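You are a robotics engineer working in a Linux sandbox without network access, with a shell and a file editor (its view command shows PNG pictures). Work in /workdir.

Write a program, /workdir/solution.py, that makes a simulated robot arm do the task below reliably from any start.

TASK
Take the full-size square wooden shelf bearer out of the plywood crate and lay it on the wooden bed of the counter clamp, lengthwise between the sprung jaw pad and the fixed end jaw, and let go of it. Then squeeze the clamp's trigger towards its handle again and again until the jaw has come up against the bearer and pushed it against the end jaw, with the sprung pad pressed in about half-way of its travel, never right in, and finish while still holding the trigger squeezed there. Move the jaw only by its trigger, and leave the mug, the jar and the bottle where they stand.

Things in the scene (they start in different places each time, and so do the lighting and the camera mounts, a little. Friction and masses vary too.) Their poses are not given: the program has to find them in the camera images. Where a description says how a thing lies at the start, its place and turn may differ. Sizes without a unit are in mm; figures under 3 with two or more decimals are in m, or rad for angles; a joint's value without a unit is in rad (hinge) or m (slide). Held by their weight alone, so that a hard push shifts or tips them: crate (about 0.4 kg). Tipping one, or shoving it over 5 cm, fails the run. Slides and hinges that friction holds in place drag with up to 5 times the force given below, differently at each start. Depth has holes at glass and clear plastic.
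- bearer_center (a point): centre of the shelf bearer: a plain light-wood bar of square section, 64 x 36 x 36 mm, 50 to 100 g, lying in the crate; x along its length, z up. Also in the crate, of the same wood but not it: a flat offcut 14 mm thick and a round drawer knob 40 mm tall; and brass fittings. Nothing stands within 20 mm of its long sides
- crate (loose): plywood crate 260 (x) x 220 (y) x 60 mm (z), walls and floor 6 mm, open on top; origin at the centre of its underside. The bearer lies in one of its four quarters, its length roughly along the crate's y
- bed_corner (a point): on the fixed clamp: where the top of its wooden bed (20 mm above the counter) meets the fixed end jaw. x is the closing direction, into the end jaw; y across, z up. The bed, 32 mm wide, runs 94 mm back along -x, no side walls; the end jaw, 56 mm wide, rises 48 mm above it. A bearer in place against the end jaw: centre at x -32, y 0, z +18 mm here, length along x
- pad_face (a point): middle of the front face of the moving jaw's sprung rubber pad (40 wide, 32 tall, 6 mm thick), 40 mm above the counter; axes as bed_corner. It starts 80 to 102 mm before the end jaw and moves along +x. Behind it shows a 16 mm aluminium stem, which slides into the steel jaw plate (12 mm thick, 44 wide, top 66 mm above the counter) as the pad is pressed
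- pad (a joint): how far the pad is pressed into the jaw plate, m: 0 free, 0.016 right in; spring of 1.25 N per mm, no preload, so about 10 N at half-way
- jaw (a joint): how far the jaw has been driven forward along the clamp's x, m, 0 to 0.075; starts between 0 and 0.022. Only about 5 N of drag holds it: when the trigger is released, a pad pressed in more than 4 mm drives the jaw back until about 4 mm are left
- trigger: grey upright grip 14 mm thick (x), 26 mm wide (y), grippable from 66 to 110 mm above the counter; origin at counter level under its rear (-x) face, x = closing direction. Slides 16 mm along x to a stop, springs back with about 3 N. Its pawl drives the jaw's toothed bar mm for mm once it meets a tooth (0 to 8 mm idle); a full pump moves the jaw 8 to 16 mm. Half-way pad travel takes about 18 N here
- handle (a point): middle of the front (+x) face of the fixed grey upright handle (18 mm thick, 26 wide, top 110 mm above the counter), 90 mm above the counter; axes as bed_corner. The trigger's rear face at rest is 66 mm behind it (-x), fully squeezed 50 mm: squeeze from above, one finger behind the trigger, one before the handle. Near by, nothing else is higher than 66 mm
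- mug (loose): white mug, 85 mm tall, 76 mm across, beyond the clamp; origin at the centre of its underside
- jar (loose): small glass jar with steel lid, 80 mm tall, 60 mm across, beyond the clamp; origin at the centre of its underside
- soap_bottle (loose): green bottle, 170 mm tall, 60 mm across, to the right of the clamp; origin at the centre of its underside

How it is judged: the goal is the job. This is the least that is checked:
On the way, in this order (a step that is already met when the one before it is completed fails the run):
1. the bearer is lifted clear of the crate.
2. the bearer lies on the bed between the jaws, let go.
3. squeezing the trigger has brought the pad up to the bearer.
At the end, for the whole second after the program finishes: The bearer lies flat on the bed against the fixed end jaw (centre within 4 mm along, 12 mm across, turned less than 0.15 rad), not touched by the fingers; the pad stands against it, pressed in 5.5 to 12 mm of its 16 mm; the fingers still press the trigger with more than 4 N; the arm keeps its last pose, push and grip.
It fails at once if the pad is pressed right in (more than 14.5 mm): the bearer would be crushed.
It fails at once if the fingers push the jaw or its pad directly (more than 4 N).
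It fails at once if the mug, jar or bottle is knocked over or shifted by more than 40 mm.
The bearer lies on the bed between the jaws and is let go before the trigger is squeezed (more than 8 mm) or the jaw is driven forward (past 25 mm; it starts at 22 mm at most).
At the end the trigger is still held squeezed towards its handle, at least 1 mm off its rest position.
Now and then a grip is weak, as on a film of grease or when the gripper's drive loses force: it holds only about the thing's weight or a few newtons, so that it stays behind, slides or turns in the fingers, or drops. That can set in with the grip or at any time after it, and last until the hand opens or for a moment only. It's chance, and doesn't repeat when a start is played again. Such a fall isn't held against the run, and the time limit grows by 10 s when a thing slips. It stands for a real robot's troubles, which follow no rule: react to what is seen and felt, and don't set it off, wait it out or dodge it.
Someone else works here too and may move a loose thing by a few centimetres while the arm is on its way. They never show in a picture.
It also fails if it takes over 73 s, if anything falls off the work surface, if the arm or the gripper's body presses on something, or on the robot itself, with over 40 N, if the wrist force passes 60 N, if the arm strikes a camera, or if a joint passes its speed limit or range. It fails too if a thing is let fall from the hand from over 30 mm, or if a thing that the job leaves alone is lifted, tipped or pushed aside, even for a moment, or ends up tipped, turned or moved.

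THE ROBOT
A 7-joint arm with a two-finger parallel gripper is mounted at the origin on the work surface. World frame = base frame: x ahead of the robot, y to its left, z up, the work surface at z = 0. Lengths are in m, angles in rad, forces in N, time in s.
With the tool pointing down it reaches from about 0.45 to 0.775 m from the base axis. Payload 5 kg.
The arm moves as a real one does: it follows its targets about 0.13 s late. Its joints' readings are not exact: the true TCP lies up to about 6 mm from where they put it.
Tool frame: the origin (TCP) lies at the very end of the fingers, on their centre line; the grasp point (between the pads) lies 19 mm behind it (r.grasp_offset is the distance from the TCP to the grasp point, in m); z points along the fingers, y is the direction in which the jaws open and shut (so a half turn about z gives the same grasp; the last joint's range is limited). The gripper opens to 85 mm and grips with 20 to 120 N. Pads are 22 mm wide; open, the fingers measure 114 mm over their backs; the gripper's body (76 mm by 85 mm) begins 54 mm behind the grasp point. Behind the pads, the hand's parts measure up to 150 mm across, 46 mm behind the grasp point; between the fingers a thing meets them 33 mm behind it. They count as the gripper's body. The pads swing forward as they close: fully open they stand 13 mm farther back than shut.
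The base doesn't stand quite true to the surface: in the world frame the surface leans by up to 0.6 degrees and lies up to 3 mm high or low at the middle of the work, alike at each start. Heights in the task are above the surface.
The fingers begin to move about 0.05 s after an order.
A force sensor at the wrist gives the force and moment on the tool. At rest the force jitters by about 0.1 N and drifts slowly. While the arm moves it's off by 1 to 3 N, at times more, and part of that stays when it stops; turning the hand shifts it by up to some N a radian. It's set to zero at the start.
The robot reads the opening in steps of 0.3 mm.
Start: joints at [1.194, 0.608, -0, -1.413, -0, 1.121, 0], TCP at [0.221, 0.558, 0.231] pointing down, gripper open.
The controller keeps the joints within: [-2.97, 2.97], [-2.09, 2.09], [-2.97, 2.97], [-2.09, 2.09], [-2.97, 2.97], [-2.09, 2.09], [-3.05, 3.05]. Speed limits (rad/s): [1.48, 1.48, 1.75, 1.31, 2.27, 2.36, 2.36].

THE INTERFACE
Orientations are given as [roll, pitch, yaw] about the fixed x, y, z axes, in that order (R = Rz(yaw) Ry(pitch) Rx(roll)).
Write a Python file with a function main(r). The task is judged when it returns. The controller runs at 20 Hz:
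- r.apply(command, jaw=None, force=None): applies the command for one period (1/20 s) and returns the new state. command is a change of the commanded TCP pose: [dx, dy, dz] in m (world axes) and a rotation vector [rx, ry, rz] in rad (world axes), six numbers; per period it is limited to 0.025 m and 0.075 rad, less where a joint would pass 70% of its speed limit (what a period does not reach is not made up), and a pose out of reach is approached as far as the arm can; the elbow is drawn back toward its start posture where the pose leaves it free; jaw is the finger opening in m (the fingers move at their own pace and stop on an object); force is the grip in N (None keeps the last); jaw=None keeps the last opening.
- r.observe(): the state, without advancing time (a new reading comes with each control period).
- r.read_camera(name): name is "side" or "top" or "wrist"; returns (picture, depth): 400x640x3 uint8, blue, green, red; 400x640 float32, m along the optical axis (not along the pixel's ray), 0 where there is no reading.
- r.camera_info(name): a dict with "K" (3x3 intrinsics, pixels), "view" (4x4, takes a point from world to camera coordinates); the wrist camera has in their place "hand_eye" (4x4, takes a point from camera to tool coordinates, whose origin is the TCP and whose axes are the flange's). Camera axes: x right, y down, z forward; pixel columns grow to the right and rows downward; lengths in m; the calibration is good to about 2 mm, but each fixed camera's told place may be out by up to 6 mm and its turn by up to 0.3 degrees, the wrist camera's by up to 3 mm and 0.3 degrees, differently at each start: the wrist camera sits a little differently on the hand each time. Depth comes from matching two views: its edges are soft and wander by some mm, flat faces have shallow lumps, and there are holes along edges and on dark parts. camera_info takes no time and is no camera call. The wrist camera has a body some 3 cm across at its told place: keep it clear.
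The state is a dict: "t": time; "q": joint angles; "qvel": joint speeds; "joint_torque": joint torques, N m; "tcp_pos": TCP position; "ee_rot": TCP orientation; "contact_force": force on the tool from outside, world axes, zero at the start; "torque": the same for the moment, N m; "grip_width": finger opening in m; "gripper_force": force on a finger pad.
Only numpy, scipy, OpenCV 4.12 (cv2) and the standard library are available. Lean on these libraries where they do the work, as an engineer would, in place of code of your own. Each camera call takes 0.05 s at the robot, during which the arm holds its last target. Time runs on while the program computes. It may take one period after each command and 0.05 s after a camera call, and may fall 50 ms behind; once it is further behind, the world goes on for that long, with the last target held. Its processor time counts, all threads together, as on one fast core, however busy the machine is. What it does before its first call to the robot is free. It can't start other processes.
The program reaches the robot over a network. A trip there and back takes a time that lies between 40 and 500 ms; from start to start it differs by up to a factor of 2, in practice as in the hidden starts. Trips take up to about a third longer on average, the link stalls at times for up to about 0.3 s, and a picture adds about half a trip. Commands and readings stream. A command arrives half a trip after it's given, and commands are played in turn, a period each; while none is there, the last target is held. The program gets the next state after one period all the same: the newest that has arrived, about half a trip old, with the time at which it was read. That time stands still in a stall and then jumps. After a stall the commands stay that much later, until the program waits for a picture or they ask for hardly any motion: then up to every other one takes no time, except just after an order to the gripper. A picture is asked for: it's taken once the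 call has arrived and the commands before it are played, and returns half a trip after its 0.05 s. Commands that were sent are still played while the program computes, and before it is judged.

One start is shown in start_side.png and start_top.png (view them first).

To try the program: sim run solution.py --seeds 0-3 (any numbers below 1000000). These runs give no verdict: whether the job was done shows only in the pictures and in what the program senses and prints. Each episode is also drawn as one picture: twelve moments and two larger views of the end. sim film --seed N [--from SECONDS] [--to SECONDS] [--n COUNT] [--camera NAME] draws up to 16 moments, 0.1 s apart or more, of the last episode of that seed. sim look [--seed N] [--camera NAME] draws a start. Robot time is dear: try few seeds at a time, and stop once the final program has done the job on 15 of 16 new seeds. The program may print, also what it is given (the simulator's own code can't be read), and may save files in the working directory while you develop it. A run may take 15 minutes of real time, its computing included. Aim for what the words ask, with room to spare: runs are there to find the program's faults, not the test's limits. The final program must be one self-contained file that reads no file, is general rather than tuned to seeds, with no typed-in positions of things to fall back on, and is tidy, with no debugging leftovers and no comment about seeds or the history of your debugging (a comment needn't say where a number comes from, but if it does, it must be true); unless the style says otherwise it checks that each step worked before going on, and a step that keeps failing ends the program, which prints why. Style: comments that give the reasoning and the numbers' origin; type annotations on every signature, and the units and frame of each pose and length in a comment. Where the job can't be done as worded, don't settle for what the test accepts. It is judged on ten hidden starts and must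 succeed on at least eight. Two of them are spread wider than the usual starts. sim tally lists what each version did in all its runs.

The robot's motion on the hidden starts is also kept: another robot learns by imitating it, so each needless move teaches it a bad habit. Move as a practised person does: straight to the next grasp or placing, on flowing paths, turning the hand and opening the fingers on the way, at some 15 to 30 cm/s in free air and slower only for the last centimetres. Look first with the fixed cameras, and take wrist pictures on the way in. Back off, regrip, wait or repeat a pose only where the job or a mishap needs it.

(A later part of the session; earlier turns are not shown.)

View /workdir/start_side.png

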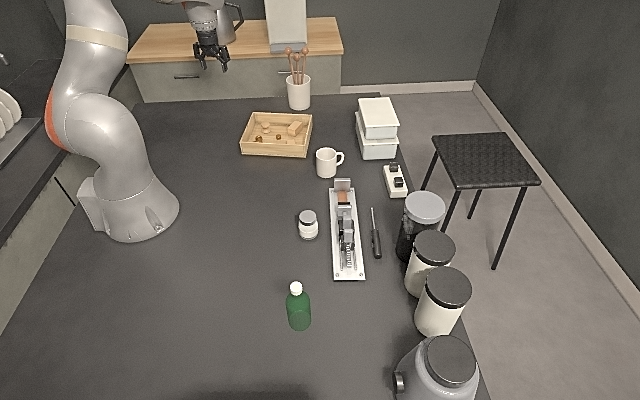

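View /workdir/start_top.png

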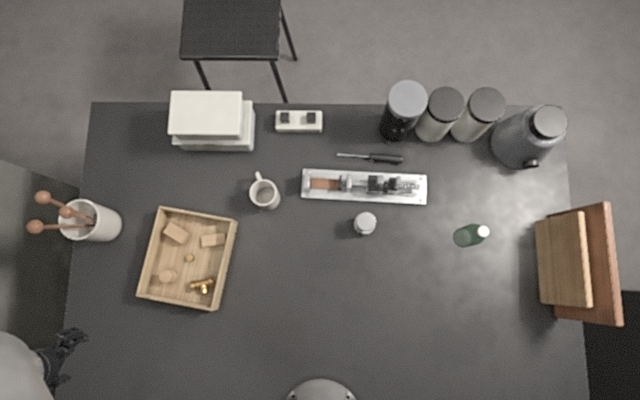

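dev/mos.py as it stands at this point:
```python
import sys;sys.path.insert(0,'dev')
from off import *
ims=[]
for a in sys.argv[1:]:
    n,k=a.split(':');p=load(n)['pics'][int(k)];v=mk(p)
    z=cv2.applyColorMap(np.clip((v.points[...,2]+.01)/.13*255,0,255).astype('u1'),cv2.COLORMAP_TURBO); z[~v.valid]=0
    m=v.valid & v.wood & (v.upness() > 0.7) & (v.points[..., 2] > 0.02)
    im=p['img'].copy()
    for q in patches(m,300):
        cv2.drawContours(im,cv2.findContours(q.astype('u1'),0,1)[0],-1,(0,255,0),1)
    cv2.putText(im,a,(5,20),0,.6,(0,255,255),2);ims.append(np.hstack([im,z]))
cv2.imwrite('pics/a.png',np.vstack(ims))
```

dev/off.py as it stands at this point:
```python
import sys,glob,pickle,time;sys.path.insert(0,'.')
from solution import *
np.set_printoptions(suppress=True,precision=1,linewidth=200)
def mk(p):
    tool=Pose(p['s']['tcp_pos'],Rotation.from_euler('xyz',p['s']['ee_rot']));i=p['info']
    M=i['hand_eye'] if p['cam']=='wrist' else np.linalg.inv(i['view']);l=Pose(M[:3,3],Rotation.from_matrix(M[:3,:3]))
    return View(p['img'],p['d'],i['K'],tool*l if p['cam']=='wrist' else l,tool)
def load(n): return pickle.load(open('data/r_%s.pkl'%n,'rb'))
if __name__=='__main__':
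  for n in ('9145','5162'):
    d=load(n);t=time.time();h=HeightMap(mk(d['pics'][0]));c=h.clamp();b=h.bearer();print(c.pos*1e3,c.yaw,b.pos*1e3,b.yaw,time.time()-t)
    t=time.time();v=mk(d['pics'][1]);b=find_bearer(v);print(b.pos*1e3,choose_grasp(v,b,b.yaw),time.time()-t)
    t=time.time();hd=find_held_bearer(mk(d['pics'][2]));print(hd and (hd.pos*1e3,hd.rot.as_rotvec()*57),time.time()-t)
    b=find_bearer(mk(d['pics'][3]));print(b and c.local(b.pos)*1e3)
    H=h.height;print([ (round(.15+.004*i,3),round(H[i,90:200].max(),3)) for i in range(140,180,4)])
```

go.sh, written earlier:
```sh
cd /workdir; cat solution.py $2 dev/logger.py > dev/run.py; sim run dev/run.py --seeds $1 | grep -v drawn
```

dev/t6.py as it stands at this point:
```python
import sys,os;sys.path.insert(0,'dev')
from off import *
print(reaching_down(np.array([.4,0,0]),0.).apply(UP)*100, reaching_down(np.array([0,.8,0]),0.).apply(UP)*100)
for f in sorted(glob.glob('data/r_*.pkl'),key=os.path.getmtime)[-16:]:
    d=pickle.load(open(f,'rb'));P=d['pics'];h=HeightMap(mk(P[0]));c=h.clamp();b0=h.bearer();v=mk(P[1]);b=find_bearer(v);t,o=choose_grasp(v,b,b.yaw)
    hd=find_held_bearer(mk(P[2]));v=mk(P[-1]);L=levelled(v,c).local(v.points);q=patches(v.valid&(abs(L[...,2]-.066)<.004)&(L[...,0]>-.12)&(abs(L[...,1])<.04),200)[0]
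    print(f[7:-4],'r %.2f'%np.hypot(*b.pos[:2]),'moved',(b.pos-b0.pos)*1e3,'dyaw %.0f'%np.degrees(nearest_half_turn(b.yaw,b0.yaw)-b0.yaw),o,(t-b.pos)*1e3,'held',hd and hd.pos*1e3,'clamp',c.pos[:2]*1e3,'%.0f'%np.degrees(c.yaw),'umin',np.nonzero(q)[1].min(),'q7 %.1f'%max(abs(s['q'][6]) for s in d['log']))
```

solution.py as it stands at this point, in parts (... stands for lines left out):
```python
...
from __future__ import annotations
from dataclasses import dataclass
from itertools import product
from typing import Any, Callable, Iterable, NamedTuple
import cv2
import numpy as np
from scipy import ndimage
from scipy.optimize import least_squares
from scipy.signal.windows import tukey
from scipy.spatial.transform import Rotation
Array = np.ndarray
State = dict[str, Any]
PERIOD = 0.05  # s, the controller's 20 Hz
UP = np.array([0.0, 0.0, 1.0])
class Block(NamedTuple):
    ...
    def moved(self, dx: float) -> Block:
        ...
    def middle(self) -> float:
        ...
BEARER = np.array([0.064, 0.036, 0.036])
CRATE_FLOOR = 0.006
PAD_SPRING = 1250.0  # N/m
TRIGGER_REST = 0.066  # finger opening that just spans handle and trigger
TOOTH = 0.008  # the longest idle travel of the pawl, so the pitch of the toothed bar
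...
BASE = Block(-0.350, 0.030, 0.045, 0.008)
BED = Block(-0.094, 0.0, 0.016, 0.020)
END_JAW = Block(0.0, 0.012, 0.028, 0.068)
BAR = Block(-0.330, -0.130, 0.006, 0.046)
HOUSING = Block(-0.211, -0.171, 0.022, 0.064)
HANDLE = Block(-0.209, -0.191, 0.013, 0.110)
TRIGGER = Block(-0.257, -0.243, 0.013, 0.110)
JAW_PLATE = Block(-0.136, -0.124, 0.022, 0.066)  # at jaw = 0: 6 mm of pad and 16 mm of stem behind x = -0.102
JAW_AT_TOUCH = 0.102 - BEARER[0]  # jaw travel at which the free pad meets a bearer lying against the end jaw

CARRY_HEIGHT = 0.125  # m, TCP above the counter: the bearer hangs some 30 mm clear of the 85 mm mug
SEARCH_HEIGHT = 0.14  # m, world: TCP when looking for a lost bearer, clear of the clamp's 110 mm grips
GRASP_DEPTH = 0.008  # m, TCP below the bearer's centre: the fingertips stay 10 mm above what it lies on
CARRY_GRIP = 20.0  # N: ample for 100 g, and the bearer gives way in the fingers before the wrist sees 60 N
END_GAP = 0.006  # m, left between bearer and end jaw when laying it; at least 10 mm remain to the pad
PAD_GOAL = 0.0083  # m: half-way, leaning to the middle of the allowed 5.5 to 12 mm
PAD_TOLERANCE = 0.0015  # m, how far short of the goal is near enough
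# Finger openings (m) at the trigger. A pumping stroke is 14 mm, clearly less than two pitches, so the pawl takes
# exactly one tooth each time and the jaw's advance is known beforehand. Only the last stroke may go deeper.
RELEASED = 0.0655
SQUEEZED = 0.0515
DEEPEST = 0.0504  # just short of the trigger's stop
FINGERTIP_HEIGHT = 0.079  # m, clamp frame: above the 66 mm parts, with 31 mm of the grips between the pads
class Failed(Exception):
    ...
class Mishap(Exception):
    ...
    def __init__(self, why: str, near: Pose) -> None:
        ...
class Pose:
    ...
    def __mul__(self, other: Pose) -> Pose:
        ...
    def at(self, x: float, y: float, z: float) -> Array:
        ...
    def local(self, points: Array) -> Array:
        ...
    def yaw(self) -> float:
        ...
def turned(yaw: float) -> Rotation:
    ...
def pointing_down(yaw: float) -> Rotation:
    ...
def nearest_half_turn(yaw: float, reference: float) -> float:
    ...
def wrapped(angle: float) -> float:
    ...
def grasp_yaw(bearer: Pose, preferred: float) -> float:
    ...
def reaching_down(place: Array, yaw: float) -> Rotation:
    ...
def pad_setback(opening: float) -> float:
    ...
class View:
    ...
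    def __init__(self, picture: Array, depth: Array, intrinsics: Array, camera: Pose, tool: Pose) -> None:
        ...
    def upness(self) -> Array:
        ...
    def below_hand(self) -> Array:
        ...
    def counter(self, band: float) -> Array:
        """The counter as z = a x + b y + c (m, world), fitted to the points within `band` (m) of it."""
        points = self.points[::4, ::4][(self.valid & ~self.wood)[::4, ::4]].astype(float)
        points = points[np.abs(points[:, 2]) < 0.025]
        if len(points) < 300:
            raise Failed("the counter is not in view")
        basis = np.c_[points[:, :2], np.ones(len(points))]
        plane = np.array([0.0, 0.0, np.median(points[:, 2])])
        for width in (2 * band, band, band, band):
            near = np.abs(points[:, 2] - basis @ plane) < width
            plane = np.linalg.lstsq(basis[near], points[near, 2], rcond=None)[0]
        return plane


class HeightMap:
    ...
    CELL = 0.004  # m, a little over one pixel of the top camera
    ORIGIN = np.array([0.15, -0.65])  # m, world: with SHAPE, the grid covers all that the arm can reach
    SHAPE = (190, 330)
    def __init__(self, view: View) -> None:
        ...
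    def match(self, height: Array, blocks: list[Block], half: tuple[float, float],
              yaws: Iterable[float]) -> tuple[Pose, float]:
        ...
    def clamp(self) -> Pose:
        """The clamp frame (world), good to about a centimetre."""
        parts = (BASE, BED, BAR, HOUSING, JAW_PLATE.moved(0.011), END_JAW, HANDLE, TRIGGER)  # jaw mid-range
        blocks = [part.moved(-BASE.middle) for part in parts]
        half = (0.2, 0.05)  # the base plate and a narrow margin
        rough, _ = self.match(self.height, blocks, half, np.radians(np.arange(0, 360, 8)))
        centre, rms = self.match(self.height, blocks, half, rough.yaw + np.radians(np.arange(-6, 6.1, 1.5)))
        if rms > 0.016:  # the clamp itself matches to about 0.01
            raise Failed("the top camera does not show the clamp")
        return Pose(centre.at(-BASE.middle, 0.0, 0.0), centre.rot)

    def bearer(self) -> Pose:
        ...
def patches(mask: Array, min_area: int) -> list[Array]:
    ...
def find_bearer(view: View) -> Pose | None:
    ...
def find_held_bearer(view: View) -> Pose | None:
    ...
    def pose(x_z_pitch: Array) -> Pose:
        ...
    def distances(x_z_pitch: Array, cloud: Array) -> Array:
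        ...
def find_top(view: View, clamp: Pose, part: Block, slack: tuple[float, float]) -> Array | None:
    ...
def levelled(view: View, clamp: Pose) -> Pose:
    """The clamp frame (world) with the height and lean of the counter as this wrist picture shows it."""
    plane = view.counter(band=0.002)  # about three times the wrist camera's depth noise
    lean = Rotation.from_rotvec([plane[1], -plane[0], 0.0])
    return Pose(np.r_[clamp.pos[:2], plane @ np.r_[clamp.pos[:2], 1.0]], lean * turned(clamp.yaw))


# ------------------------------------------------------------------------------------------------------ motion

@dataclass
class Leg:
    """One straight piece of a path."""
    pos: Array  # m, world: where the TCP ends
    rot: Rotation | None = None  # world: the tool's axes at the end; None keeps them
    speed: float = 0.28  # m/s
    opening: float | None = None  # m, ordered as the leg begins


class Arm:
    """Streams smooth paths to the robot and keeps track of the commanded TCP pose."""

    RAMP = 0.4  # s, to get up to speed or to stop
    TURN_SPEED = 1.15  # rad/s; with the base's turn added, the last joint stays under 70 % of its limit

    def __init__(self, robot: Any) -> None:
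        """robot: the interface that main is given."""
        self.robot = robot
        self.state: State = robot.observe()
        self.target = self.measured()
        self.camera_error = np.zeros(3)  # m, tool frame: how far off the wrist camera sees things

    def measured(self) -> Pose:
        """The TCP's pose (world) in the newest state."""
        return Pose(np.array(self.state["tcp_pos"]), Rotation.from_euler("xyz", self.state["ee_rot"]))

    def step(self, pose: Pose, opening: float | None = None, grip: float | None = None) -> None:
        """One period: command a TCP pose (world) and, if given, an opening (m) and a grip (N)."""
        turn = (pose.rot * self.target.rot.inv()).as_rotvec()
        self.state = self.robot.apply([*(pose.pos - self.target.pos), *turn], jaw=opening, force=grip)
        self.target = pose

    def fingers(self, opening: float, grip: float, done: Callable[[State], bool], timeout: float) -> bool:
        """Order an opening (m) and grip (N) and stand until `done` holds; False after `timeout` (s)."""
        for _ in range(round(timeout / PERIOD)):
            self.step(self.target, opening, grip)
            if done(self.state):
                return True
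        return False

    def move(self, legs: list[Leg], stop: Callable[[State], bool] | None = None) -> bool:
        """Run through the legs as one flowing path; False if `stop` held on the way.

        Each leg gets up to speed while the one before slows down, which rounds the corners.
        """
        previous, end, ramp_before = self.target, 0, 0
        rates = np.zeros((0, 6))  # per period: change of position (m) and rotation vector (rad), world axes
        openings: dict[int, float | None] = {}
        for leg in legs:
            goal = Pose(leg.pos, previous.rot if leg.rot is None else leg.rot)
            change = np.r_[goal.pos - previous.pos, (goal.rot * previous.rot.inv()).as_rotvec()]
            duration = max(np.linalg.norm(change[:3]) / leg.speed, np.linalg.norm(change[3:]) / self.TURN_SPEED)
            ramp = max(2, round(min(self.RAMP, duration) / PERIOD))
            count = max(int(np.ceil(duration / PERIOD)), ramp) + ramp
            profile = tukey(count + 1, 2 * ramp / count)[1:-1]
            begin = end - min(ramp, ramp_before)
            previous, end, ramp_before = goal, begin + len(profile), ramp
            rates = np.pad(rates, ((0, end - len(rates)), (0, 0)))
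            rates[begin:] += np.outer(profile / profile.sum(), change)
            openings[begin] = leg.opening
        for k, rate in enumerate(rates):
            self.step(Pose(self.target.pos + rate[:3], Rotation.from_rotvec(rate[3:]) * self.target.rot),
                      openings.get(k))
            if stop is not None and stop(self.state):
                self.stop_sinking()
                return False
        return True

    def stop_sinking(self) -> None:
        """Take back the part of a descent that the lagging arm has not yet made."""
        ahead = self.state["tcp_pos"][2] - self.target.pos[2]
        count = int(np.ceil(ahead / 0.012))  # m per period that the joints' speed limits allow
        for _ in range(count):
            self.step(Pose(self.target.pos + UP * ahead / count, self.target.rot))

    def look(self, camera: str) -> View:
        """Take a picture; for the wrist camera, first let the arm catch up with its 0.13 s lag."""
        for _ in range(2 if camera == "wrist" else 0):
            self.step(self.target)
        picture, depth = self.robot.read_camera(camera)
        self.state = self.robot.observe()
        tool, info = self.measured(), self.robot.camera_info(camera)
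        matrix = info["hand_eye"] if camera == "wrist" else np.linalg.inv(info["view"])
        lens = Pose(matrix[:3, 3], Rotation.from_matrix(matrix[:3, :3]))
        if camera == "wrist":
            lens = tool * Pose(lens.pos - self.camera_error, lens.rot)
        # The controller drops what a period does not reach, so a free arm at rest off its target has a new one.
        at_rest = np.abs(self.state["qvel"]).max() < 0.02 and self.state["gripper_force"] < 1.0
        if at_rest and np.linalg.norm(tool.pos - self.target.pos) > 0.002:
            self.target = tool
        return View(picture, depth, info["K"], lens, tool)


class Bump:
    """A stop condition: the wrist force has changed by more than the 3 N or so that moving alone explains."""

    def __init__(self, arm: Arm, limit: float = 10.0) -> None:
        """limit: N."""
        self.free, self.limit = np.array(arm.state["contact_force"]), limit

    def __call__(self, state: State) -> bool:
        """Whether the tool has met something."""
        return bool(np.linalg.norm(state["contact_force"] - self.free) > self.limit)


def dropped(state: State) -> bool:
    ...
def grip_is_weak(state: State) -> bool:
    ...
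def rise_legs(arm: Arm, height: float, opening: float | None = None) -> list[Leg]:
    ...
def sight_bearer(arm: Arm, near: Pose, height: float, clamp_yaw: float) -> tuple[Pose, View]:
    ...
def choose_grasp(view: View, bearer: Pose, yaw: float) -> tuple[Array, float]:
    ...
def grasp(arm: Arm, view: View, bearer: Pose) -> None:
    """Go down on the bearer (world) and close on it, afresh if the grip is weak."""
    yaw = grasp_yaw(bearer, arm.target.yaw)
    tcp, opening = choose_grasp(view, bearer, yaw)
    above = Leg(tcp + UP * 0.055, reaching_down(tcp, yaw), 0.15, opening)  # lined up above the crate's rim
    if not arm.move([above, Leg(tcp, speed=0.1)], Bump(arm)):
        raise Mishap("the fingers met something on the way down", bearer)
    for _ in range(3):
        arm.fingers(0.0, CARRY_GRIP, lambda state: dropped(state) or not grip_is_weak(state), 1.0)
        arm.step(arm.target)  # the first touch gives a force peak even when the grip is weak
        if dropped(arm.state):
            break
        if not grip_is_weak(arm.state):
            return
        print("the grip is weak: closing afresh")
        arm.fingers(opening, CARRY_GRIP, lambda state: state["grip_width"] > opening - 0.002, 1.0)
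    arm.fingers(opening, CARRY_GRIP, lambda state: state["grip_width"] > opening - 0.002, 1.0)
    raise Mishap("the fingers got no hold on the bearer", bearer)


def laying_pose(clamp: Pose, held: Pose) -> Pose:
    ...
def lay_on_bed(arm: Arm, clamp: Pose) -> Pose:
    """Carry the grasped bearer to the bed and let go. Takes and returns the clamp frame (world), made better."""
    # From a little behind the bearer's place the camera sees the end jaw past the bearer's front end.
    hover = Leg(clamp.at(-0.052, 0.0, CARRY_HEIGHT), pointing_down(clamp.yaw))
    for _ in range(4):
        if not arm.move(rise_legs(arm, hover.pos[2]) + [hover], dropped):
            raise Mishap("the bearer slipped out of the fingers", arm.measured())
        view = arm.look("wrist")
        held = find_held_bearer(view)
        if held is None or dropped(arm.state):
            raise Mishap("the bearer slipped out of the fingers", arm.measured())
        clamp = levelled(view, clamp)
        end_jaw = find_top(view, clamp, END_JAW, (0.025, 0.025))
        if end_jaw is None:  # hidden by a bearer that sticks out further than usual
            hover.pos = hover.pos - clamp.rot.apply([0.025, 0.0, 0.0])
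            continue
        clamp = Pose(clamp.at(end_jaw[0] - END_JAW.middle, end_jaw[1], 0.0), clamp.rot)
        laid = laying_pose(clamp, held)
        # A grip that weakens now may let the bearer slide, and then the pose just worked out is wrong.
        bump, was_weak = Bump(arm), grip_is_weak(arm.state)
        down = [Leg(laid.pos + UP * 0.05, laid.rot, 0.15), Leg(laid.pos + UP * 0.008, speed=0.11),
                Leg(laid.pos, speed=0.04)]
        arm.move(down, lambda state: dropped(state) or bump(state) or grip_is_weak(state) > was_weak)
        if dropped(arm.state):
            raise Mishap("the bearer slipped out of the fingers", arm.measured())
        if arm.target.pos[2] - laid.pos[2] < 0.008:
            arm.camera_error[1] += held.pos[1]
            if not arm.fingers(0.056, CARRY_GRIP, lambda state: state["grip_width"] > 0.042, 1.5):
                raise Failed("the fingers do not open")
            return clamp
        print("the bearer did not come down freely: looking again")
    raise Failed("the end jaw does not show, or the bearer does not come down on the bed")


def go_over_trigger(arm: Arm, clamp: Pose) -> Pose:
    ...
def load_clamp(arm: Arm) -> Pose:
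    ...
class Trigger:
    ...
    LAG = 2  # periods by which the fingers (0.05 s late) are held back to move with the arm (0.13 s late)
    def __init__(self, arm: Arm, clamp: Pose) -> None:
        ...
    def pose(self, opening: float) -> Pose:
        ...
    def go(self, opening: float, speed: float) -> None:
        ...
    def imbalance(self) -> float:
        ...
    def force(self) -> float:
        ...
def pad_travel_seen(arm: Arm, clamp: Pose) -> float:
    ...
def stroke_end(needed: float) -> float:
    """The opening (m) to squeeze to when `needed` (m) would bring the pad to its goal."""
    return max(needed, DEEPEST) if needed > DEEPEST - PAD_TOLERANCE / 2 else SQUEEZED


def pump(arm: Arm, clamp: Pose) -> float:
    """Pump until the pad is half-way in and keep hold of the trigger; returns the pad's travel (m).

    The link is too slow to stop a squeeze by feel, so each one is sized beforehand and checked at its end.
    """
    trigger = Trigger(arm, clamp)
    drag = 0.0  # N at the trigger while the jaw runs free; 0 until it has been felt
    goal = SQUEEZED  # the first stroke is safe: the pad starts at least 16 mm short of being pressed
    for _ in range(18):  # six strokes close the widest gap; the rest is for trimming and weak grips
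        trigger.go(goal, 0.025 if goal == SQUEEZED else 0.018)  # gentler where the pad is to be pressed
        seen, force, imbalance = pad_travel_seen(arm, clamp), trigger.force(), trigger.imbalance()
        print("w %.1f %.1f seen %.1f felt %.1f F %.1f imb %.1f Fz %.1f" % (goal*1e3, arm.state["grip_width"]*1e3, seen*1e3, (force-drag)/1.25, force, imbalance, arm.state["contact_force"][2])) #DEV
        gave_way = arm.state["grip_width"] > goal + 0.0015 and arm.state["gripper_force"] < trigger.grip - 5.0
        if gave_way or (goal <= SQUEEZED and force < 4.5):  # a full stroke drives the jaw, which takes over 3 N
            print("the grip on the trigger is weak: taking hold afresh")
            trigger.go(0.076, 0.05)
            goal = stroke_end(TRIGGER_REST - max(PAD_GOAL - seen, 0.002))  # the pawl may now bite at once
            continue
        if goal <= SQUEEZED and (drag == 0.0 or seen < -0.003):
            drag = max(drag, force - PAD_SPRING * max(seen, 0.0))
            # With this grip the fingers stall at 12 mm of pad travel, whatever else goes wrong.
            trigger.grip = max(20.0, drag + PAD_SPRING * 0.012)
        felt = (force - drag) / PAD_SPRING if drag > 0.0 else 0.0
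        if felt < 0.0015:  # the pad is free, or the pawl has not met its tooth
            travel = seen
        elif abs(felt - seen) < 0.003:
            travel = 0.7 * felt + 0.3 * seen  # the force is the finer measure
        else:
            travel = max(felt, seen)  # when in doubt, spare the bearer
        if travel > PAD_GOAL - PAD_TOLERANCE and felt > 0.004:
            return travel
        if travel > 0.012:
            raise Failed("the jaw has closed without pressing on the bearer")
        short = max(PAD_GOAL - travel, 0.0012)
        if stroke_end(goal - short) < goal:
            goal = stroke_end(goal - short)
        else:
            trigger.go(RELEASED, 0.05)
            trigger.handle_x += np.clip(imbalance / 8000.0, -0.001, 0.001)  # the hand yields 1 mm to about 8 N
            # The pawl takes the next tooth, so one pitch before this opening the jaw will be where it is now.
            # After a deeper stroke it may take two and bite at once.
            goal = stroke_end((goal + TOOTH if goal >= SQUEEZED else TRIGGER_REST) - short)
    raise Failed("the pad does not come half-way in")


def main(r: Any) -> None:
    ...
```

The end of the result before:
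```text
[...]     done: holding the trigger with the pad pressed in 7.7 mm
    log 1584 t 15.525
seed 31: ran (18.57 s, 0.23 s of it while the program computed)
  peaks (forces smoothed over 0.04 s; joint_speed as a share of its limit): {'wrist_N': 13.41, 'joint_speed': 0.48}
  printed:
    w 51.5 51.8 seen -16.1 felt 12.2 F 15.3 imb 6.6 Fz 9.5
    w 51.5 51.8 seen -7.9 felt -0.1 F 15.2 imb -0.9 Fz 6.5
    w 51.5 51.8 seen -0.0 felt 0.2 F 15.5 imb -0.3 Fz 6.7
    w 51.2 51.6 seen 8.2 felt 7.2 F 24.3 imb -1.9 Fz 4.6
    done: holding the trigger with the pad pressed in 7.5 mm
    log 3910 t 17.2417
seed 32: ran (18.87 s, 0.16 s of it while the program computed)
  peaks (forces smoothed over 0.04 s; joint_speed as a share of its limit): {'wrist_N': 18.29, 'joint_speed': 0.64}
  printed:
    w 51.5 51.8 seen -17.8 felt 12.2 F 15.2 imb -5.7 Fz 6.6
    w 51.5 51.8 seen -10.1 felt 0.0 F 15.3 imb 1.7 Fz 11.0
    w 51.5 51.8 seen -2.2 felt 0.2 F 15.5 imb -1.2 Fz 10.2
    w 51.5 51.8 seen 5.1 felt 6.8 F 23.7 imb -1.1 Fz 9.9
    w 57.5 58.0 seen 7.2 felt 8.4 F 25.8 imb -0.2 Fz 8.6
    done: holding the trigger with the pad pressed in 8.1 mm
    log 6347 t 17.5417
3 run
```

```bash
cd /workdir; python3 - <<'E'
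s=open('solution.py').read()
def rep(a,b):
    global s
    assert s.count(a)==1,a
    s=s.replace(a,b)
rep('''            # With this grip the fingers stall at 12 mm of pad travel, whatever else goes wrong.
            trigger.grip = max(20.0, drag + PAD_SPRING * 0.012)''','''            # A backstop: this grip stalls before the pad is right in, even with the arm adding a few newtons.
            trigger.grip = max(20.0, drag + PAD_SPRING * 0.010)''')
rep("0.7 * felt + 0.3 * seen","0.8 * felt + 0.2 * seen")
rep("PAD_GOAL = 0.0083","PAD_GOAL = 0.0085")
rep('''    return max(needed, DEEPEST) if needed > DEEPEST - PAD_TOLERANCE / 2 else SQUEEZED''','''    in_reach = needed > DEEPEST - 0.002  # the pad would end about near enough, which saves a whole stroke
    return max(needed, DEEPEST) if in_reach else SQUEEZED''')
rep('''raise Failed("the jaw has closed without pressing on the bearer")''','''raise Failed("the jaw has closed, but the trigger feels no bearer")''')
open('solution.py','w').write(s)
E
python3 dev/mos.py 2624:-1; cat > dev/t7.py <<'E'
import sys;sys.path.insert(0,'dev')
from off import *
v=mk(load('2624')['pics'][-1]);b=find_bearer(v);L=Pose(b.pos,turned(b.yaw)).local(v.below_hand())*1e3
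g=np.zeros((21,25));m=(abs(L[:,0])<80)&(abs(L[:,1])<96)
np.maximum.at(g,(np.rint(L[m,0]/8).astype(int)+10,np.rint(L[m,1]/8).astype(int)+12),L[m,2]);print(g.astype(int))
E
python3 dev/t7.py
```

View /workdir/pics/a.png

```text
[[ 0  0  0  0  0  0  0  0  0  0  0  0  0  0  0  0  0  0  0  0  0  0  0  0  0]
 [ 0  0  0  0  0  0  0  0  0  0  0  0  0  0  0  0  0  0  0  0  0  0  0  0  0]
 [48 48  0  0  0  0  0  0  0  0  0  0  0  0  0  0  0  0  0  0  0  0  0  0  0]
 [49 49 45  0  0  0  0  0  0  0  0  0  0  0  0  0  0  0  0  0  0  0  0  0  0]
 [49 49 49  0  0  0  0  0  0  0  0  0  0  0  0  0  0  0  0  0  0  0  0  0  0]
 [48 49 49 47  0  0  0  0  0  0  0  0  0  0  0  0  0  0  0  0  0  0  0  0  0]
 [38 49 49 49  0  0  0  0  0  0 17 18 18 18 18  0  0  0  0  0  0  0  0  0  0]
 [28 46 49 49 49  0  0  0  0  0 18 18 18 18 18  0  0  0  0 62 67 66 66 66 66]
 [ 0 37 49 49 49  0  0  0  0  0 18 18 18 18 19  1  0  0 65 67 66 57 45 43 52]
 [13 27 47 47  5  0  0  0  0  0 18 18 18 18 18  3  0  0 67 64 56  0 32 20  0]
 [ 6 16 28  3  0  0  0  0  0  0 18 18 18 18 18  0  0  0 66 61  0  0 19  8  0]
 [ 0  8  0  0  0  0  0  0  0  0 18 18 18 18 18  0  0 63 67 50 37  0  6  0  0]
 [ 0  0  0  0  0  0  0  0  0  0 18 18 18 18 18  0  0 58 67 39 28 12  0  0  0]
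 [ 0  0  0  0  0  0  0  0  0  0 18 18 18 18 18  0  0  0 67 45 24 10  0  0  0]
 [ 0  0  0  0  0  0  0  0  0 59 62 62 60 18 12  0  0  0 57 53 20  4  0  0  0]
 [ 0  0  0  0  0  0  0  0 61 62 62 62 62 62 19  0  0  0  0 22 28 11  0  0  0]
 [ 0  0  0  0  0  0  0 12 62 62 62 62 62 62 60  0  0  0  0 28 26  0  0  0  0]
 [ 0  0  0  0  0  0  0 57 62 62 62 62 62 63 60  0  0  0  0  0  3  0  0  0  0]
 [ 0  0  0  0  0  0  0 55 62 62 63 62 62 62 62  0  0  0  0  0  0  0  0  0  0]
 [ 0  0  0  0  0  0  0 48 62 63 63 62 63 62 60  0  0  0  0  0  0  0  0  0  0]
 [ 0  0  0  0  0  0  0  0 59 62 63 63 63 62 51  0  0  0  0  0  0  0  0  0  0]]
```

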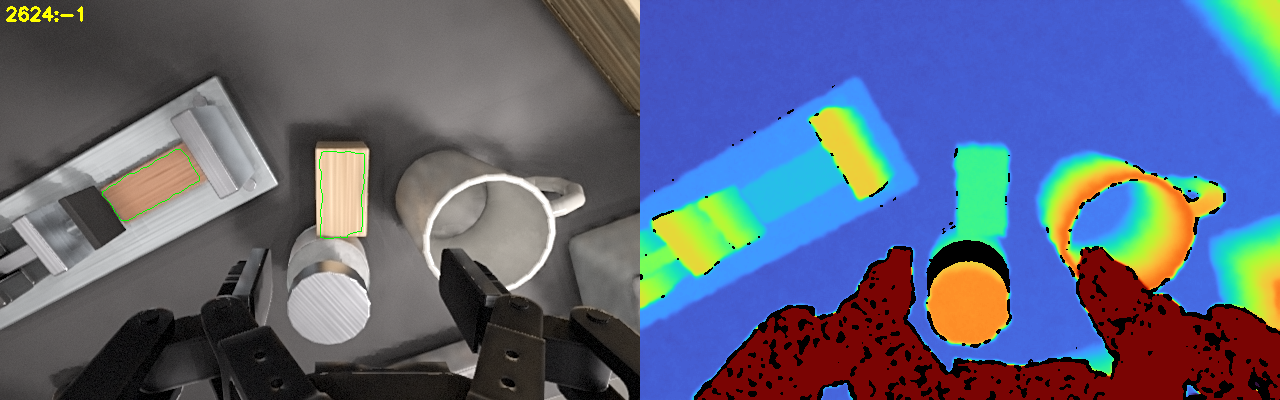

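```bash
cd /workdir; python3 - <<'E'
s=open('solution.py').read()
def rep(a,b):
    global s
    assert s.count(a)==1,a
    s=s.replace(a,b)
rep("[(self.valid & ~self.wood)[::4, ::4]]","[self.valid[::4, ::4]]")
rep('''        if held is None or dropped(arm.state):
            raise Mishap("the bearer slipped out of the fingers", arm.measured())
''','''        if dropped(arm.state):
            raise Mishap("the bearer slipped out of the fingers", arm.measured())
        if held is None:  # it may be falling just now; the fingers stay shut until that is certain
            continue
''')
rep('"the end jaw does not show, or the bearer does not come down on the bed"','"the bearer or the end jaw does not show, or the bearer does not come down on the bed"')
open('solution.py','w').write(s)
E
cat > dev/t8.py <<'E'
import sys,os;sys.path.insert(0,'dev')
from off import *
for f in sorted(glob.glob('data/r_*.pkl'),key=os.path.getmtime):
    P=pickle.load(open(f,'rb'))['pics'];o=[]
    h=HeightMap(mk(P[0]));c=h.clamp()
    _,rms=h.match(h.height,[p.moved(-BASE.middle) for p in (BASE, BED, BAR, HOUSING, JAW_PLATE.moved(0.011), END_JAW, HANDLE, TRIGGER)],(.2,.05),[c.yaw])
    for p in P[1:4]:
        v=mk(p);b=find_bearer(v)
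        if b is None: continue
        L=b.local(v.points);m=v.valid&(abs(L[...,0])<.026)&(abs(L[...,1])<.013)&(abs(L[...,2]-.018)<.003)
        hsv=cv2.cvtColor(cv2.blur(p['img'],(3,3)),cv2.COLOR_BGR2HSV)[m];o.append(np.percentile(hsv,[2,98],axis=0).T.astype(int).ravel())
    print(f[7:-4],'%.4f'%rms,*o)
E
python3 dev/t8.py; bash dev/go.sh 0 dev/d3.py | head -12; sed -i '/#DEV/d' solution.py; awk 'length>120' solution.py; sed -n '/bearer to the clamp/,$p' solution.py
```

```text
350 0.0119 [ 14  15  77  90 212 230] [ 14  16  76  99 133 255] [ 14  15  76  87 233 254]
5162 0.0116 [ 14  15  89 101 133 187] [ 14  15  84 100 130 237] [ 14  15  69  83 228 255]
1689 0.0128 [ 14  15  85 102 166 214] [ 14  15  84 100 219 248] [ 14  15  75  92 209 254]
4940 0.0115 [ 14  15  80  97 185 221] [ 13  14  78 104 116 238] [ 14  15  79  98 193 233]
3476 0.0114 [ 14  15  90 101 186 205] [ 14  15  86 109 124 253] [ 14  15  86  94 225 242]
9478 0.0121 [ 15  16  84  92 176 191] [ 15  16  80  90 147 234] [ 14  15  61  78 228 247]
4896 0.0097 [ 14  15  87 100 139 205] [ 14  15  86  96 221 238]
3599 0.0102 [ 14  14  80  93 218 249] [ 14  14  89  98 212 228] [ 13  14  86 112 108 241]
4196 0.0127 [ 15  16  77  85 188 200] [ 15  16  73  83 202 216] [ 15  16  73  84 174 191]
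7517 0.0109 [ 15  16  83  95 183 205] [ 14  15  60  82 150 230] [ 14  15  65  83 194 229]
5451 0.0107 [ 15  16  82  98 174 198] [ 15  16  80  93 202 225] [ 14  16  73  85 188 225]
5534 0.0119 [ 14  15  85 103 120 188] [ 14  15  79  93 221 244] [ 14  15  82  98 143 228]
7344 0.0096 [ 14  15  92 103 171 207] [ 14  15  90 112 128 248] [ 14  15  90 101 229 247]
3049 0.0109 [ 13  14  87 100 183 206] [ 13  14  93 112 154 190] [ 13  14  96 114 141 172]
6574 0.0104 [ 15  15  75  87 191 204] [ 15  15  79  89 183 195] [ 14  15  77  94 100 218]
9740 0.0103 [ 15  16  73  96 192 224] [ 15  16  87 101 165 189] [ 15  16  82 102 131 232]
2512 0.0114 [ 13  14  84  94 186 205] [ 13  14  82 100 147 222] [ 13  14  84  94 172 202]
3999 0.0127 [ 15  16  83 106 117 196] [ 15  16  81 103 165 238] [ 14  16  69  92 182 238]
2624 0.0113 [ 15  16  73  84 185 203] [ 15  18  56  75 242 255] [ 15  16  62  77 226 253]
9145 0.0100 [ 12  13  88 107 130 199] [ 13  13  84 109 134 235] [ 13  13  82  97 207 229]
1584 0.0125 [ 15  16  81  99 165 194] [ 15  16  65  92 195 234] [ 15  17  87 104 154 199]
3910 0.0128 [ 15  17  81 105 141 185] [ 15  17  80 110  96 227] [ 16  17  80  99 193 231]
6347 0.0096 [ 14  16  81 105 122 211] [ 14  16  82 107 181 225] [ 14  15  62  94 177 227]
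seed 0: ran (17.63 s, 0.38 s of it while the program computed)
  peaks (forces smoothed over 0.04 s; joint_speed as a share of its limit): {'wrist_N': 17.55, 'joint_speed': 0.55}
  printed:
    w 51.5 51.8 seen -7.6 felt 12.1 F 15.1 imb 2.6 Fz 10.1
    w 51.5 51.8 seen 0.3 felt 0.2 F 15.3 imb -2.4 Fz 13.3
    w 51.5 51.8 seen 8.2 felt 6.9 F 23.7 imb -1.1 Fz 12.0
    w 50.4 52.1 seen 15.7 felt 14.4 F 33.0 imb -8.7 Fz 0.2
    stopped: the jaw has closed, but the trigger feels no bearer
    log 9145 t 16.2417
1 run
# ------------------------------------------------------------------------------------------ bearer to the clamp

def rise_legs(arm: Arm, height: float, opening: float | None = None) -> list[Leg]:
    """A leg straight up to a height (m, world), or none if the TCP is about there already."""
    if arm.target.pos[2] > height - 0.02:
        return []
    return [Leg(np.r_[arm.target.pos[:2], height], opening=opening)]


def sight_bearer(arm: Arm, near: Pose, height: float, clamp_yaw: float) -> tuple[Pose, View]:
    """Hover at a height (m, world) over the bearer's likely pose (world) and find its true one from there."""
    for _ in range(4):
        # Of the two ways to hold the bearer, take the one with the least turning from here to the clamp.
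        yaw = grasp_yaw(near, clamp_yaw + wrapped(arm.target.yaw - clamp_yaw) / 2)
        hover = Leg(np.r_[near.pos[:2], height], reaching_down(near.pos, yaw), opening=0.07)  # a clear view
        arm.move(rise_legs(arm, height) + [hover])
        view = arm.look("wrist")
        bearer = find_bearer(view)
        if bearer is None:
            height += 0.06  # see more of the counter
        elif np.linalg.norm(bearer.pos[:2] - near.pos[:2]) < 0.06 and height < 0.17:
            return bearer, view
        else:  # too far off to see whether the fingers have room beside it
            near, height = bearer, SEARCH_HEIGHT
    raise Failed("the wrist camera does not show the bearer lying on a long side")


def choose_grasp(view: View, bearer: Pose, yaw: float) -> tuple[Array, float]:
    """TCP position (m, world) and opening (m) across the bearer, at a heading (rad), with room for the hand."""
    cloud = view.below_hand()
    cloud = cloud[np.linalg.norm(cloud[:, :2] - bearer.pos[:2], axis=1) < 0.1]
    options = []
    for depth, shift, opening in product((GRASP_DEPTH, 0.0, -0.005), (0.0, 0.008, -0.008, 0.016, -0.016),
                                         (0.054, 0.048, 0.044)):
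        tcp = bearer.at(shift, 0.0, 0.0) - UP * depth
        local = Pose(tcp, turned(yaw)).local(cloud)
        x, y, z = np.abs(local[:, 0]), np.abs(local[:, 1]), local[:, 2]
        # The hand's sizes from the task, with some 3 mm to spare: pads 22 mm wide, fingers 14.5 mm thick,
        # a body of 76 x 85 mm with the palm 52 mm above the TCP, knuckles 150 mm across 65 mm above it.
        beside = (z > 0.0) & (x < 0.014) & (y > BEARER[1] / 2 + 0.008)  # past the bearer's own soft edge
        struck = ((beside & (y < opening / 2 + 0.010)) | ((z > 0.051) & (x < 0.042) & (y < 0.046))
                  | ((z > 0.060) & (x < 0.022) & (y < 0.078)))
        grazed = beside & (y < opening / 2 + 0.0175)
        if np.count_nonzero(struck) < 10:
            options.append((max(np.count_nonzero(grazed), 3), tcp, opening))  # a few points may be stray readings
    if not options:
        raise Failed("there is no room for the hand around the bearer")
    _, tcp, opening = min(options, key=lambda option: option[0])  # of equals, the deepest, most central, widest
    return tcp, opening


def grasp(arm: Arm, view: View, bearer: Pose) -> None:
    """Go down on the bearer (world) and close on it, afresh if the grip is weak."""
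    yaw = grasp_yaw(bearer, arm.target.yaw)
    tcp, opening = choose_grasp(view, bearer, yaw)
    above = Leg(tcp + UP * 0.055, reaching_down(tcp, yaw), 0.15, opening)  # lined up above the crate's rim
    if not arm.move([above, Leg(tcp, speed=0.1)], Bump(arm)):
        raise Mishap("the fingers met something on the way down", bearer)
    for _ in range(3):
        arm.fingers(0.0, CARRY_GRIP, lambda state: dropped(state) or not grip_is_weak(state), 1.0)
        arm.step(arm.target)  # the first touch gives a force peak even when the grip is weak
        if dropped(arm.state):
            break
        if not grip_is_weak(arm.state):
            return
        print("the grip is weak: closing afresh")
        arm.fingers(opening, CARRY_GRIP, lambda state: state["grip_width"] > opening - 0.002, 1.0)
    arm.fingers(opening, CARRY_GRIP, lambda state: state["grip_width"] > opening - 0.002, 1.0)
    raise Mishap("the fingers got no hold on the bearer", bearer)


def laying_pose(clamp: Pose, held: Pose) -> Pose:
    """The TCP pose (world) that lays a bearer, held at `held` (tool frame), on the bed."""
    pitch = (held.rot.as_rotvec()[1] + np.pi / 2) % np.pi - np.pi / 2
    tilt = np.clip(pitch, -0.4, 0.4)  # rad; beyond that the gripper's body would come down on the end jaw
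    rot = clamp.rot * pointing_down(0.0) * Rotation.from_euler("y", -tilt)
    cos, sin = np.cos(pitch - tilt), abs(np.sin(pitch - tilt))
    half_length, half_height = (BEARER[0] * cos + BEARER[2] * sin) / 2, (BEARER[0] * sin + BEARER[2] * cos) / 2
    centre = clamp.at(-END_GAP - half_length, 0.0, BED.top + half_height + 0.0007)  # depth is good to 0.7 mm
    return Pose(centre - rot.apply(held.pos), rot)


def lay_on_bed(arm: Arm, clamp: Pose) -> Pose:
    """Carry the grasped bearer to the bed and let go. Takes and returns the clamp frame (world), made better."""
    # From a little behind the bearer's place the camera sees the end jaw past the bearer's front end.
    hover = Leg(clamp.at(-0.052, 0.0, CARRY_HEIGHT), pointing_down(clamp.yaw))
    for _ in range(4):
        if not arm.move(rise_legs(arm, hover.pos[2]) + [hover], dropped):
            raise Mishap("the bearer slipped out of the fingers", arm.measured())
        view = arm.look("wrist")
        held = find_held_bearer(view)
        if dropped(arm.state):
            raise Mishap("the bearer slipped out of the fingers", arm.measured())
        if held is None:  # it may be falling just now; the fingers stay shut until that is certain
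            continue
        clamp = levelled(view, clamp)
        end_jaw = find_top(view, clamp, END_JAW, (0.025, 0.025))
        if end_jaw is None:  # hidden by a bearer that sticks out further than usual
            hover.pos = hover.pos - clamp.rot.apply([0.025, 0.0, 0.0])
            continue
        clamp = Pose(clamp.at(end_jaw[0] - END_JAW.middle, end_jaw[1], 0.0), clamp.rot)
        laid = laying_pose(clamp, held)
        # A grip that weakens now may let the bearer slide, and then the pose just worked out is wrong.
        bump, was_weak = Bump(arm), grip_is_weak(arm.state)
        down = [Leg(laid.pos + UP * 0.05, laid.rot, 0.15), Leg(laid.pos + UP * 0.008, speed=0.11),
                Leg(laid.pos, speed=0.04)]
        arm.move(down, lambda state: dropped(state) or bump(state) or grip_is_weak(state) > was_weak)
        if dropped(arm.state):
            raise Mishap("the bearer slipped out of the fingers", arm.measured())
        if arm.target.pos[2] - laid.pos[2] < 0.008:
            arm.camera_error[1] += held.pos[1]
            if not arm.fingers(0.056, CARRY_GRIP, lambda state: state["grip_width"] > 0.042, 1.5):
                raise Failed("the fingers do not open")
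            return clamp
        print("the bearer did not come down freely: looking again")
    raise Failed("the bearer or the end jaw does not show, or the bearer does not come down on the bed")


def go_over_trigger(arm: Arm, clamp: Pose) -> Pose:
    """Swing over to the trigger and check the bearer. Takes and returns the clamp frame (world), made better."""
    # From here one picture holds the whole clamp; the camera is on the side that keeps the jaw in view later.
    hover = Leg(clamp.at(-0.19, 0.0, 0.15), clamp.rot * pointing_down(-np.pi / 2), opening=0.08)
    arm.move(rise_legs(arm, hover.pos[2] - 0.01) + [hover])
    view = arm.look("wrist")
    clamp = levelled(view, clamp)
    handle, end_jaw = (find_top(view, clamp, part, (0.014, 0.02)) for part in (HANDLE, END_JAW))
    if handle is None:
        raise Failed("the wrist camera does not show the clamp's handle")
    along = np.array([1.0, 0.0]) if end_jaw is None else end_jaw - handle
    clamp = Pose(clamp.at(*handle, 0.0), clamp.rot * turned(np.arctan2(along[1], along[0])))
    clamp = Pose(clamp.at(-HANDLE.middle, 0.0, 0.0), clamp.rot)
    bearer = find_bearer(view)
    if bearer is None:
        raise Mishap("the bearer is not to be seen on the bed", Pose(clamp.at(BED.middle, 0.0, 0.0), clamp.rot))
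    x, y, z = clamp.local(bearer.pos)
    skew = nearest_half_turn(bearer.yaw, clamp.yaw) - clamp.yaw
    flat = abs(z - BED.top - BEARER[2] / 2) < 0.004 and bearer.rot.apply(UP)[2] > np.cos(0.1)
    if not (flat and BED.back < x < 0.0 and abs(y) < 0.008 and abs(skew) < 0.13):  # inside the task's limits
        raise Mishap("the bearer does not lie true on the bed", bearer)
    return clamp


def load_clamp(arm: Arm) -> Pose:
    """Get the bearer on to the bed and the hand over the trigger; returns the clamp frame (world)."""
    scene = HeightMap(arm.look("top"))
    clamp, near = scene.clamp(), scene.bearer()
    height = near.pos[2] + 0.085  # low, so that little can change after the picture, but clear of mug and jar
    for _ in range(4):
        try:
            bearer, view = sight_bearer(arm, near, height, clamp.yaw)
            grasp(arm, view, bearer)
            clamp = lay_on_bed(arm, clamp)
            return go_over_trigger(arm, clamp)
        except Mishap as mishap:
            print(f"{mishap}: picking it up again")
            near, height = mishap.near, SEARCH_HEIGHT
    raise Failed("the bearer did not get on to the bed in four tries")


# ------------------------------------------------------------------------------------------- pumping the clamp

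class Trigger:
    """Works the trigger with the front finger resting on the handle."""

    LAG = 2  # periods by which the fingers (0.05 s late) are held back to move with the arm (0.13 s late)

    def __init__(self, arm: Arm, clamp: Pose) -> None:
        """Lower the open fingers round handle and trigger; clamp: its frame (world)."""
        self.arm, self.clamp = arm, clamp
        self.handle_x = HANDLE.front - 0.0007  # m, clamp frame: the front finger, leaning on the handle a little
        self.opening = 0.08  # m, as last ordered: 7 mm of room on either side
        self.grip = 45.0  # N: the trigger's 3 N and at most 25 N of drag, with room to spare
        pose = self.pose(self.opening)
        if not arm.move([Leg(pose.pos + UP * 0.055, pose.rot, 0.15), Leg(pose.pos, speed=0.1)], Bump(arm)):
            raise Failed("the fingers met something on the way down to the trigger")
        self.free_force = np.array(arm.state["contact_force"])  # N, world: the wrist's reading out of contact

    def pose(self, opening: float) -> Pose:
        """TCP pose (world) at an opening (m).

        The fingers close evenly and swing forward, so the hand follows by half the stroke and rises by the
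        swing. The pads then neither pull at the handle nor rub along it.
        """
        x = self.handle_x - min(opening, TRIGGER_REST) / 2
        return self.clamp * Pose(np.array([x, 0.0, FINGERTIP_HEIGHT - pad_setback(opening)]),
                                 pointing_down(-np.pi / 2))

    def go(self, opening: float, speed: float) -> None:
        """Open or close smoothly to an opening (m) at a mean speed (m/s)."""
        count = max(4, round(abs(opening - self.opening) / speed / PERIOD))
        profile = tukey(count + 2, 0.6)[1:-1]
        openings = self.opening + (opening - self.opening) * np.cumsum(profile) / profile.sum()
        lag = self.LAG if opening < self.opening else 0  # on release the fingers lead, which unloads the pads
        for for_arm, for_fingers in zip(np.r_[openings, [opening] * lag], np.r_[[self.opening] * lag, openings]):
            self.arm.step(self.pose(for_arm), for_fingers, self.grip)
        self.opening = opening

    def imbalance(self) -> float:
        """By how much (N) the front finger presses harder on the handle than the rear one on the trigger."""
        return float(self.clamp.rot.inv().apply(self.arm.state["contact_force"] - self.free_force)[0])

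    def force(self) -> float:
        """Force (N) on the trigger: the gripper reports the mean of its two pads."""
        return self.arm.state["gripper_force"] - self.imbalance() / 2


def pad_travel_seen(arm: Arm, clamp: Pose) -> float:
    """How far (m) a picture shows the jaw past the place where its pad meets the bearer; negative before it."""
    half_track = (JAW_AT_TOUCH + 0.016) / 2  # from the jaw right back to the pad right in
    for _ in range(3):
        plate = find_top(arm.look("wrist"), clamp, JAW_PLATE.moved(half_track), (half_track + 0.006, 0.008))
        if plate is not None:
            return float(plate[0] - JAW_PLATE.middle - JAW_AT_TOUCH)
    raise Failed("the wrist camera does not show the jaw plate")


def stroke_end(needed: float) -> float:
    """The opening (m) to squeeze to when `needed` (m) would bring the pad to its goal."""
    in_reach = needed > DEEPEST - 0.002  # the pad would end about near enough, which saves a whole stroke
    return max(needed, DEEPEST) if in_reach else SQUEEZED


def pump(arm: Arm, clamp: Pose) -> float:
    """Pump until the pad is half-way in and keep hold of the trigger; returns the pad's travel (m).

    The link is too slow to stop a squeeze by feel, so each one is sized beforehand and checked at its end.
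    """
    trigger = Trigger(arm, clamp)
    drag = 0.0  # N at the trigger while the jaw runs free; 0 until it has been felt
    goal = SQUEEZED  # the first stroke is safe: the pad starts at least 16 mm short of being pressed
    for _ in range(18):  # six strokes close the widest gap; the rest is for trimming and weak grips
        trigger.go(goal, 0.025 if goal == SQUEEZED else 0.018)  # gentler where the pad is to be pressed
        seen, force, imbalance = pad_travel_seen(arm, clamp), trigger.force(), trigger.imbalance()
        gave_way = arm.state["grip_width"] > goal + 0.0015 and arm.state["gripper_force"] < trigger.grip - 5.0
        if gave_way or (goal <= SQUEEZED and force < 4.5):  # a full stroke drives the jaw, which takes over 3 N
            print("the grip on the trigger is weak: taking hold afresh")
            trigger.go(0.076, 0.05)
            goal = stroke_end(TRIGGER_REST - max(PAD_GOAL - seen, 0.002))  # the pawl may now bite at once
            continue
        if goal <= SQUEEZED and (drag == 0.0 or seen < -0.003):
            drag = max(drag, force - PAD_SPRING * max(seen, 0.0))
            # A backstop: this grip stalls before the pad is right in, even with the arm adding a few newtons.
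            trigger.grip = max(20.0, drag + PAD_SPRING * 0.010)
        felt = (force - drag) / PAD_SPRING if drag > 0.0 else 0.0
        if felt < 0.0015:  # the pad is free, or the pawl has not met its tooth
            travel = seen
        elif abs(felt - seen) < 0.003:
            travel = 0.8 * felt + 0.2 * seen  # the force is the finer measure
        else:
            travel = max(felt, seen)  # when in doubt, spare the bearer
        if travel > PAD_GOAL - PAD_TOLERANCE and felt > 0.004:
            return travel
        if travel > 0.012:
            raise Failed("the jaw has closed, but the trigger feels no bearer")
        short = max(PAD_GOAL - travel, 0.0012)
        if stroke_end(goal - short) < goal:
            goal = stroke_end(goal - short)
        else:
            trigger.go(RELEASED, 0.05)
            trigger.handle_x += np.clip(imbalance / 8000.0, -0.001, 0.001)  # the hand yields 1 mm to about 8 N
            # The pawl takes the next tooth, so one pitch before this opening the jaw will be where it is now.
            # After a deeper stroke it may take two and bite at once.
            goal = stroke_end((goal + TOOTH if goal >= SQUEEZED else TRIGGER_REST) - short)
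    raise Failed("the pad does not come half-way in")


def main(r: Any) -> None:
    """Do the job, or print why it cannot be done."""
    arm = Arm(r)
    try:
        travel = pump(arm, load_clamp(arm))
    except Failed as failure:
        print(f"stopped: {failure}")
    else:
        print(f"done: holding the trigger with the pad pressed in {travel * 1000:.1f} mm")
```

```bash
cd /workdir; python3 - <<'E'
s=open('solution.py').read()
def rep(a,b):
    global s
    assert s.count(a)==1,a
    s=s.replace(a,b)
rep('''            # A backstop: this grip stalls before the pad is right in, even with the arm adding a few newtons.
            trigger.grip = max(20.0, drag + PAD_SPRING * 0.010)
''','')
rep('''        self.grip = 45.0  # N: the trigger's 3 N and at most 25 N of drag, with room to spare
''','')
rep("    LAG = 2 ","    GRIP = 45.0  # N: the trigger's 3 N, at most 25 N of drag and the pad's 11 N, with room to spare\n    LAG = 2 ")
rep("self.grip)","self.GRIP)");rep("trigger.grip - 5.0","Trigger.GRIP / 2")
rep('''        if travel > PAD_GOAL - PAD_TOLERANCE and felt > 0.004:
            return travel
        if travel > 0.012:
            raise Failed("the jaw has closed, but the trigger feels no bearer")
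''','''        if travel > 0.012:
            raise Failed(f"the jaw has gone too far, {travel * 1000:.1f} mm past the bearer's end")
        if travel > PAD_GOAL - PAD_TOLERANCE and felt > 0.004:  # in place, and the fingers carry the pad's load
            return travel
''')
rep("height: float, opening: float | None = None) -> list[Leg]","height: float) -> list[Leg]");rep("height], opening=opening)]","height])]")
rep("if rms > 0.016:  # the clamp itself matches to about 0.01","if rms > 0.02:  # m; the clamp itself matches to about 0.012")
rep("# depth is good to 0.7 mm","# clear by the depth noise")
rep("opening=0.07)  # a clear view","opening=0.07)  # fingers aside")
rep('''    def __init__(self, arm: Arm, limit: float = 10.0) -> None:
        """limit: N."""
        self.free, self.limit = np.array(arm.state["contact_force"]), limit
''','''    LIMIT = 10.0  # N

    def __init__(self, arm: Arm) -> None:
        """Take the present reading as that of the free hand."""
        self.free = np.array(arm.state["contact_force"])
''');rep("> self.limit)","> self.LIMIT)")
rep("by more than the 3 N or so","by well over the 3 N or so")
open('solution.py','w').write(s)
E
awk 'length>120' solution.py
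cat > dev/t9.py <<'E'
import sys,os;sys.path.insert(0,'dev')
from off import *
for f in sorted(glob.glob('data/r_*.pkl')):
    d=pickle.load(open(f,'rb'));v=mk(d['pics'][0]);P=v.points[v.valid];P=P[(P[:,2]>.11)&(P[:,0]>.4)]
    T=np.array([s['tcp_pos'] for s in d['log']])[::3];D=np.linalg.norm(P[::5,None,:2]-T[None,:,:2],axis=2);i,j=np.unravel_index(D.argmin(),D.shape);print(f[7:-4],D.min()*1e3//1,P[::5][i]*1e3,T[j]*1e3)
E
python3 dev/t9.py; sim run solution.py --seeds 100-107 | grep -v drawn
```

```text
1584 189.0 [ 502.1 -412.2  161.7] [ 492.8 -222.9   89.8]
1689 16.0 [ 573.9 -210.4  110.5] [ 574.  -193.4   77.7]
2512 188.0 [ 527.9 -438.7  164.2] [ 433.  -276.2   96.6]
2624 149.0 [ 625.9 -201.7  111.3] [624.4 -52.1 133.3]
3049 4.0 [ 400.9 -270.6  111. ] [ 396.8 -270.6  151.2]
3476 233.0 [ 590.2 -502.5  160.1] [ 531.7 -276.4   77.2]
350 4.0 [ 584.5 -255.2  115.6] [ 586.3 -259.2  144.2]
3599 156.0 [ 475.1 -431.9  167.6] [ 396.7 -296.1   95.2]
3910 121.0 [ 480.9 -407.4  155. ] [ 589.4 -352.7   74.1]
3999 159.0 [ 450.2 -387.6  161.6] [ 559.6 -272.    70.5]
4196 7.0 [ 585.5 -124.1  111. ] [ 591.4 -128.9  150.7]
4896 141.0 [ 837.6 -179.9  207.6] [744.2 -74.2  19.3]
4940 210.0 [ 461.5 -421.4  165.3] [ 571.6 -241.8   73.5]
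5162 164.0 [ 808.  -217.3  198.4] [ 644.1 -235.4   91. ]
5451 266.0 [503.7 619.1 111.2] [292.2 457.1 173.4]
5534 8.0 [ 616.7 -233.6  114.5] [ 624.5 -230.4  156.9]
6347 164.0 [ 517.  -406.4  161.5] [ 423.7 -271.    98.4]
6574 6.0 [ 459.6 -285.4  110.3] [ 465.1 -288.4  149.5]
7344 243.0 [512.4 620.8 117.8] [344.  444.3 182.1]
7517 3.0 [ 601.6 -191.3  111. ] [ 602.3 -188.2  156.4]
9145 293.0 [522.2 624.1 113. ] [273.  469.1 188.6]
9478 197.0 [ 820.1 -203.8  190.1] [ 625.1 -172.5  154. ]
9740 5.0 [ 569.1 -238.8  111.3] [ 573.2 -242.1  150. ]
seed 100: ran (16.8 s, 0.21 s of it while the program computed)
  peaks (forces smoothed over 0.04 s; joint_speed as a share of its limit): {'wrist_N': 17.41, 'joint_speed': 0.56}
  printed:
    done: holding the trigger with the pad pressed in 7.7 mm
seed 101: ran (19.23 s, 0.42 s of it while the program computed)
  peaks (forces smoothed over 0.04 s; joint_speed as a share of its limit): {'wrist_N': 12.58, 'joint_speed': 0.61}
  printed:
    done: holding the trigger with the pad pressed in 7.6 mm
seed 102: stopped at 3.76 s: the force at the wrist passed 60 N (3.76 s, 0.32 s of it while the program computed)
  peaks (forces smoothed over 0.04 s; joint_speed as a share of its limit): {'wrist_N': 62.47, 'joint_speed': 0.39}
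seed 103: ran (17.32 s, 0.21 s of it while the program computed)
  peaks (forces smoothed over 0.04 s; joint_speed as a share of its limit): {'wrist_N': 11.96, 'joint_speed': 0.43}
  printed:
    done: holding the trigger with the pad pressed in 8.0 mm
seed 104: ran (18.33 s, 0.28 s of it while the program computed)
  peaks (forces smoothed over 0.04 s; joint_speed as a share of its limit): {'wrist_N': 14.86, 'joint_speed': 0.65}
  printed:
    done: holding the trigger with the pad pressed in 7.9 mm
seed 105: ran (18.42 s, 0.15 s of it while the program computed)
  peaks (forces smoothed over 0.04 s; joint_speed as a share of its limit): {'wrist_N': 10.2, 'joint_speed': 0.47}
  printed:
    done: holding the trigger with the pad pressed in 7.9 mm
seed 106: ran (17.57 s, 0.22 s of it while the program computed)
  peaks (forces smoothed over 0.04 s; joint_speed as a share of its limit): {'wrist_N': 10.55, 'joint_speed': 0.38}
  printed:
    done: holding the trigger with the pad pressed in 8.0 mm
seed 107: ran (18.7 s, 0.23 s of it while the program computed)
  peaks (forces smoothed over 0.04 s; joint_speed as a share of its limit): {'wrist_N': 12.25, 'joint_speed': 0.54}
  printed:
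    done: holding the trigger with the pad pressed in 7.7 mm
8 run
```

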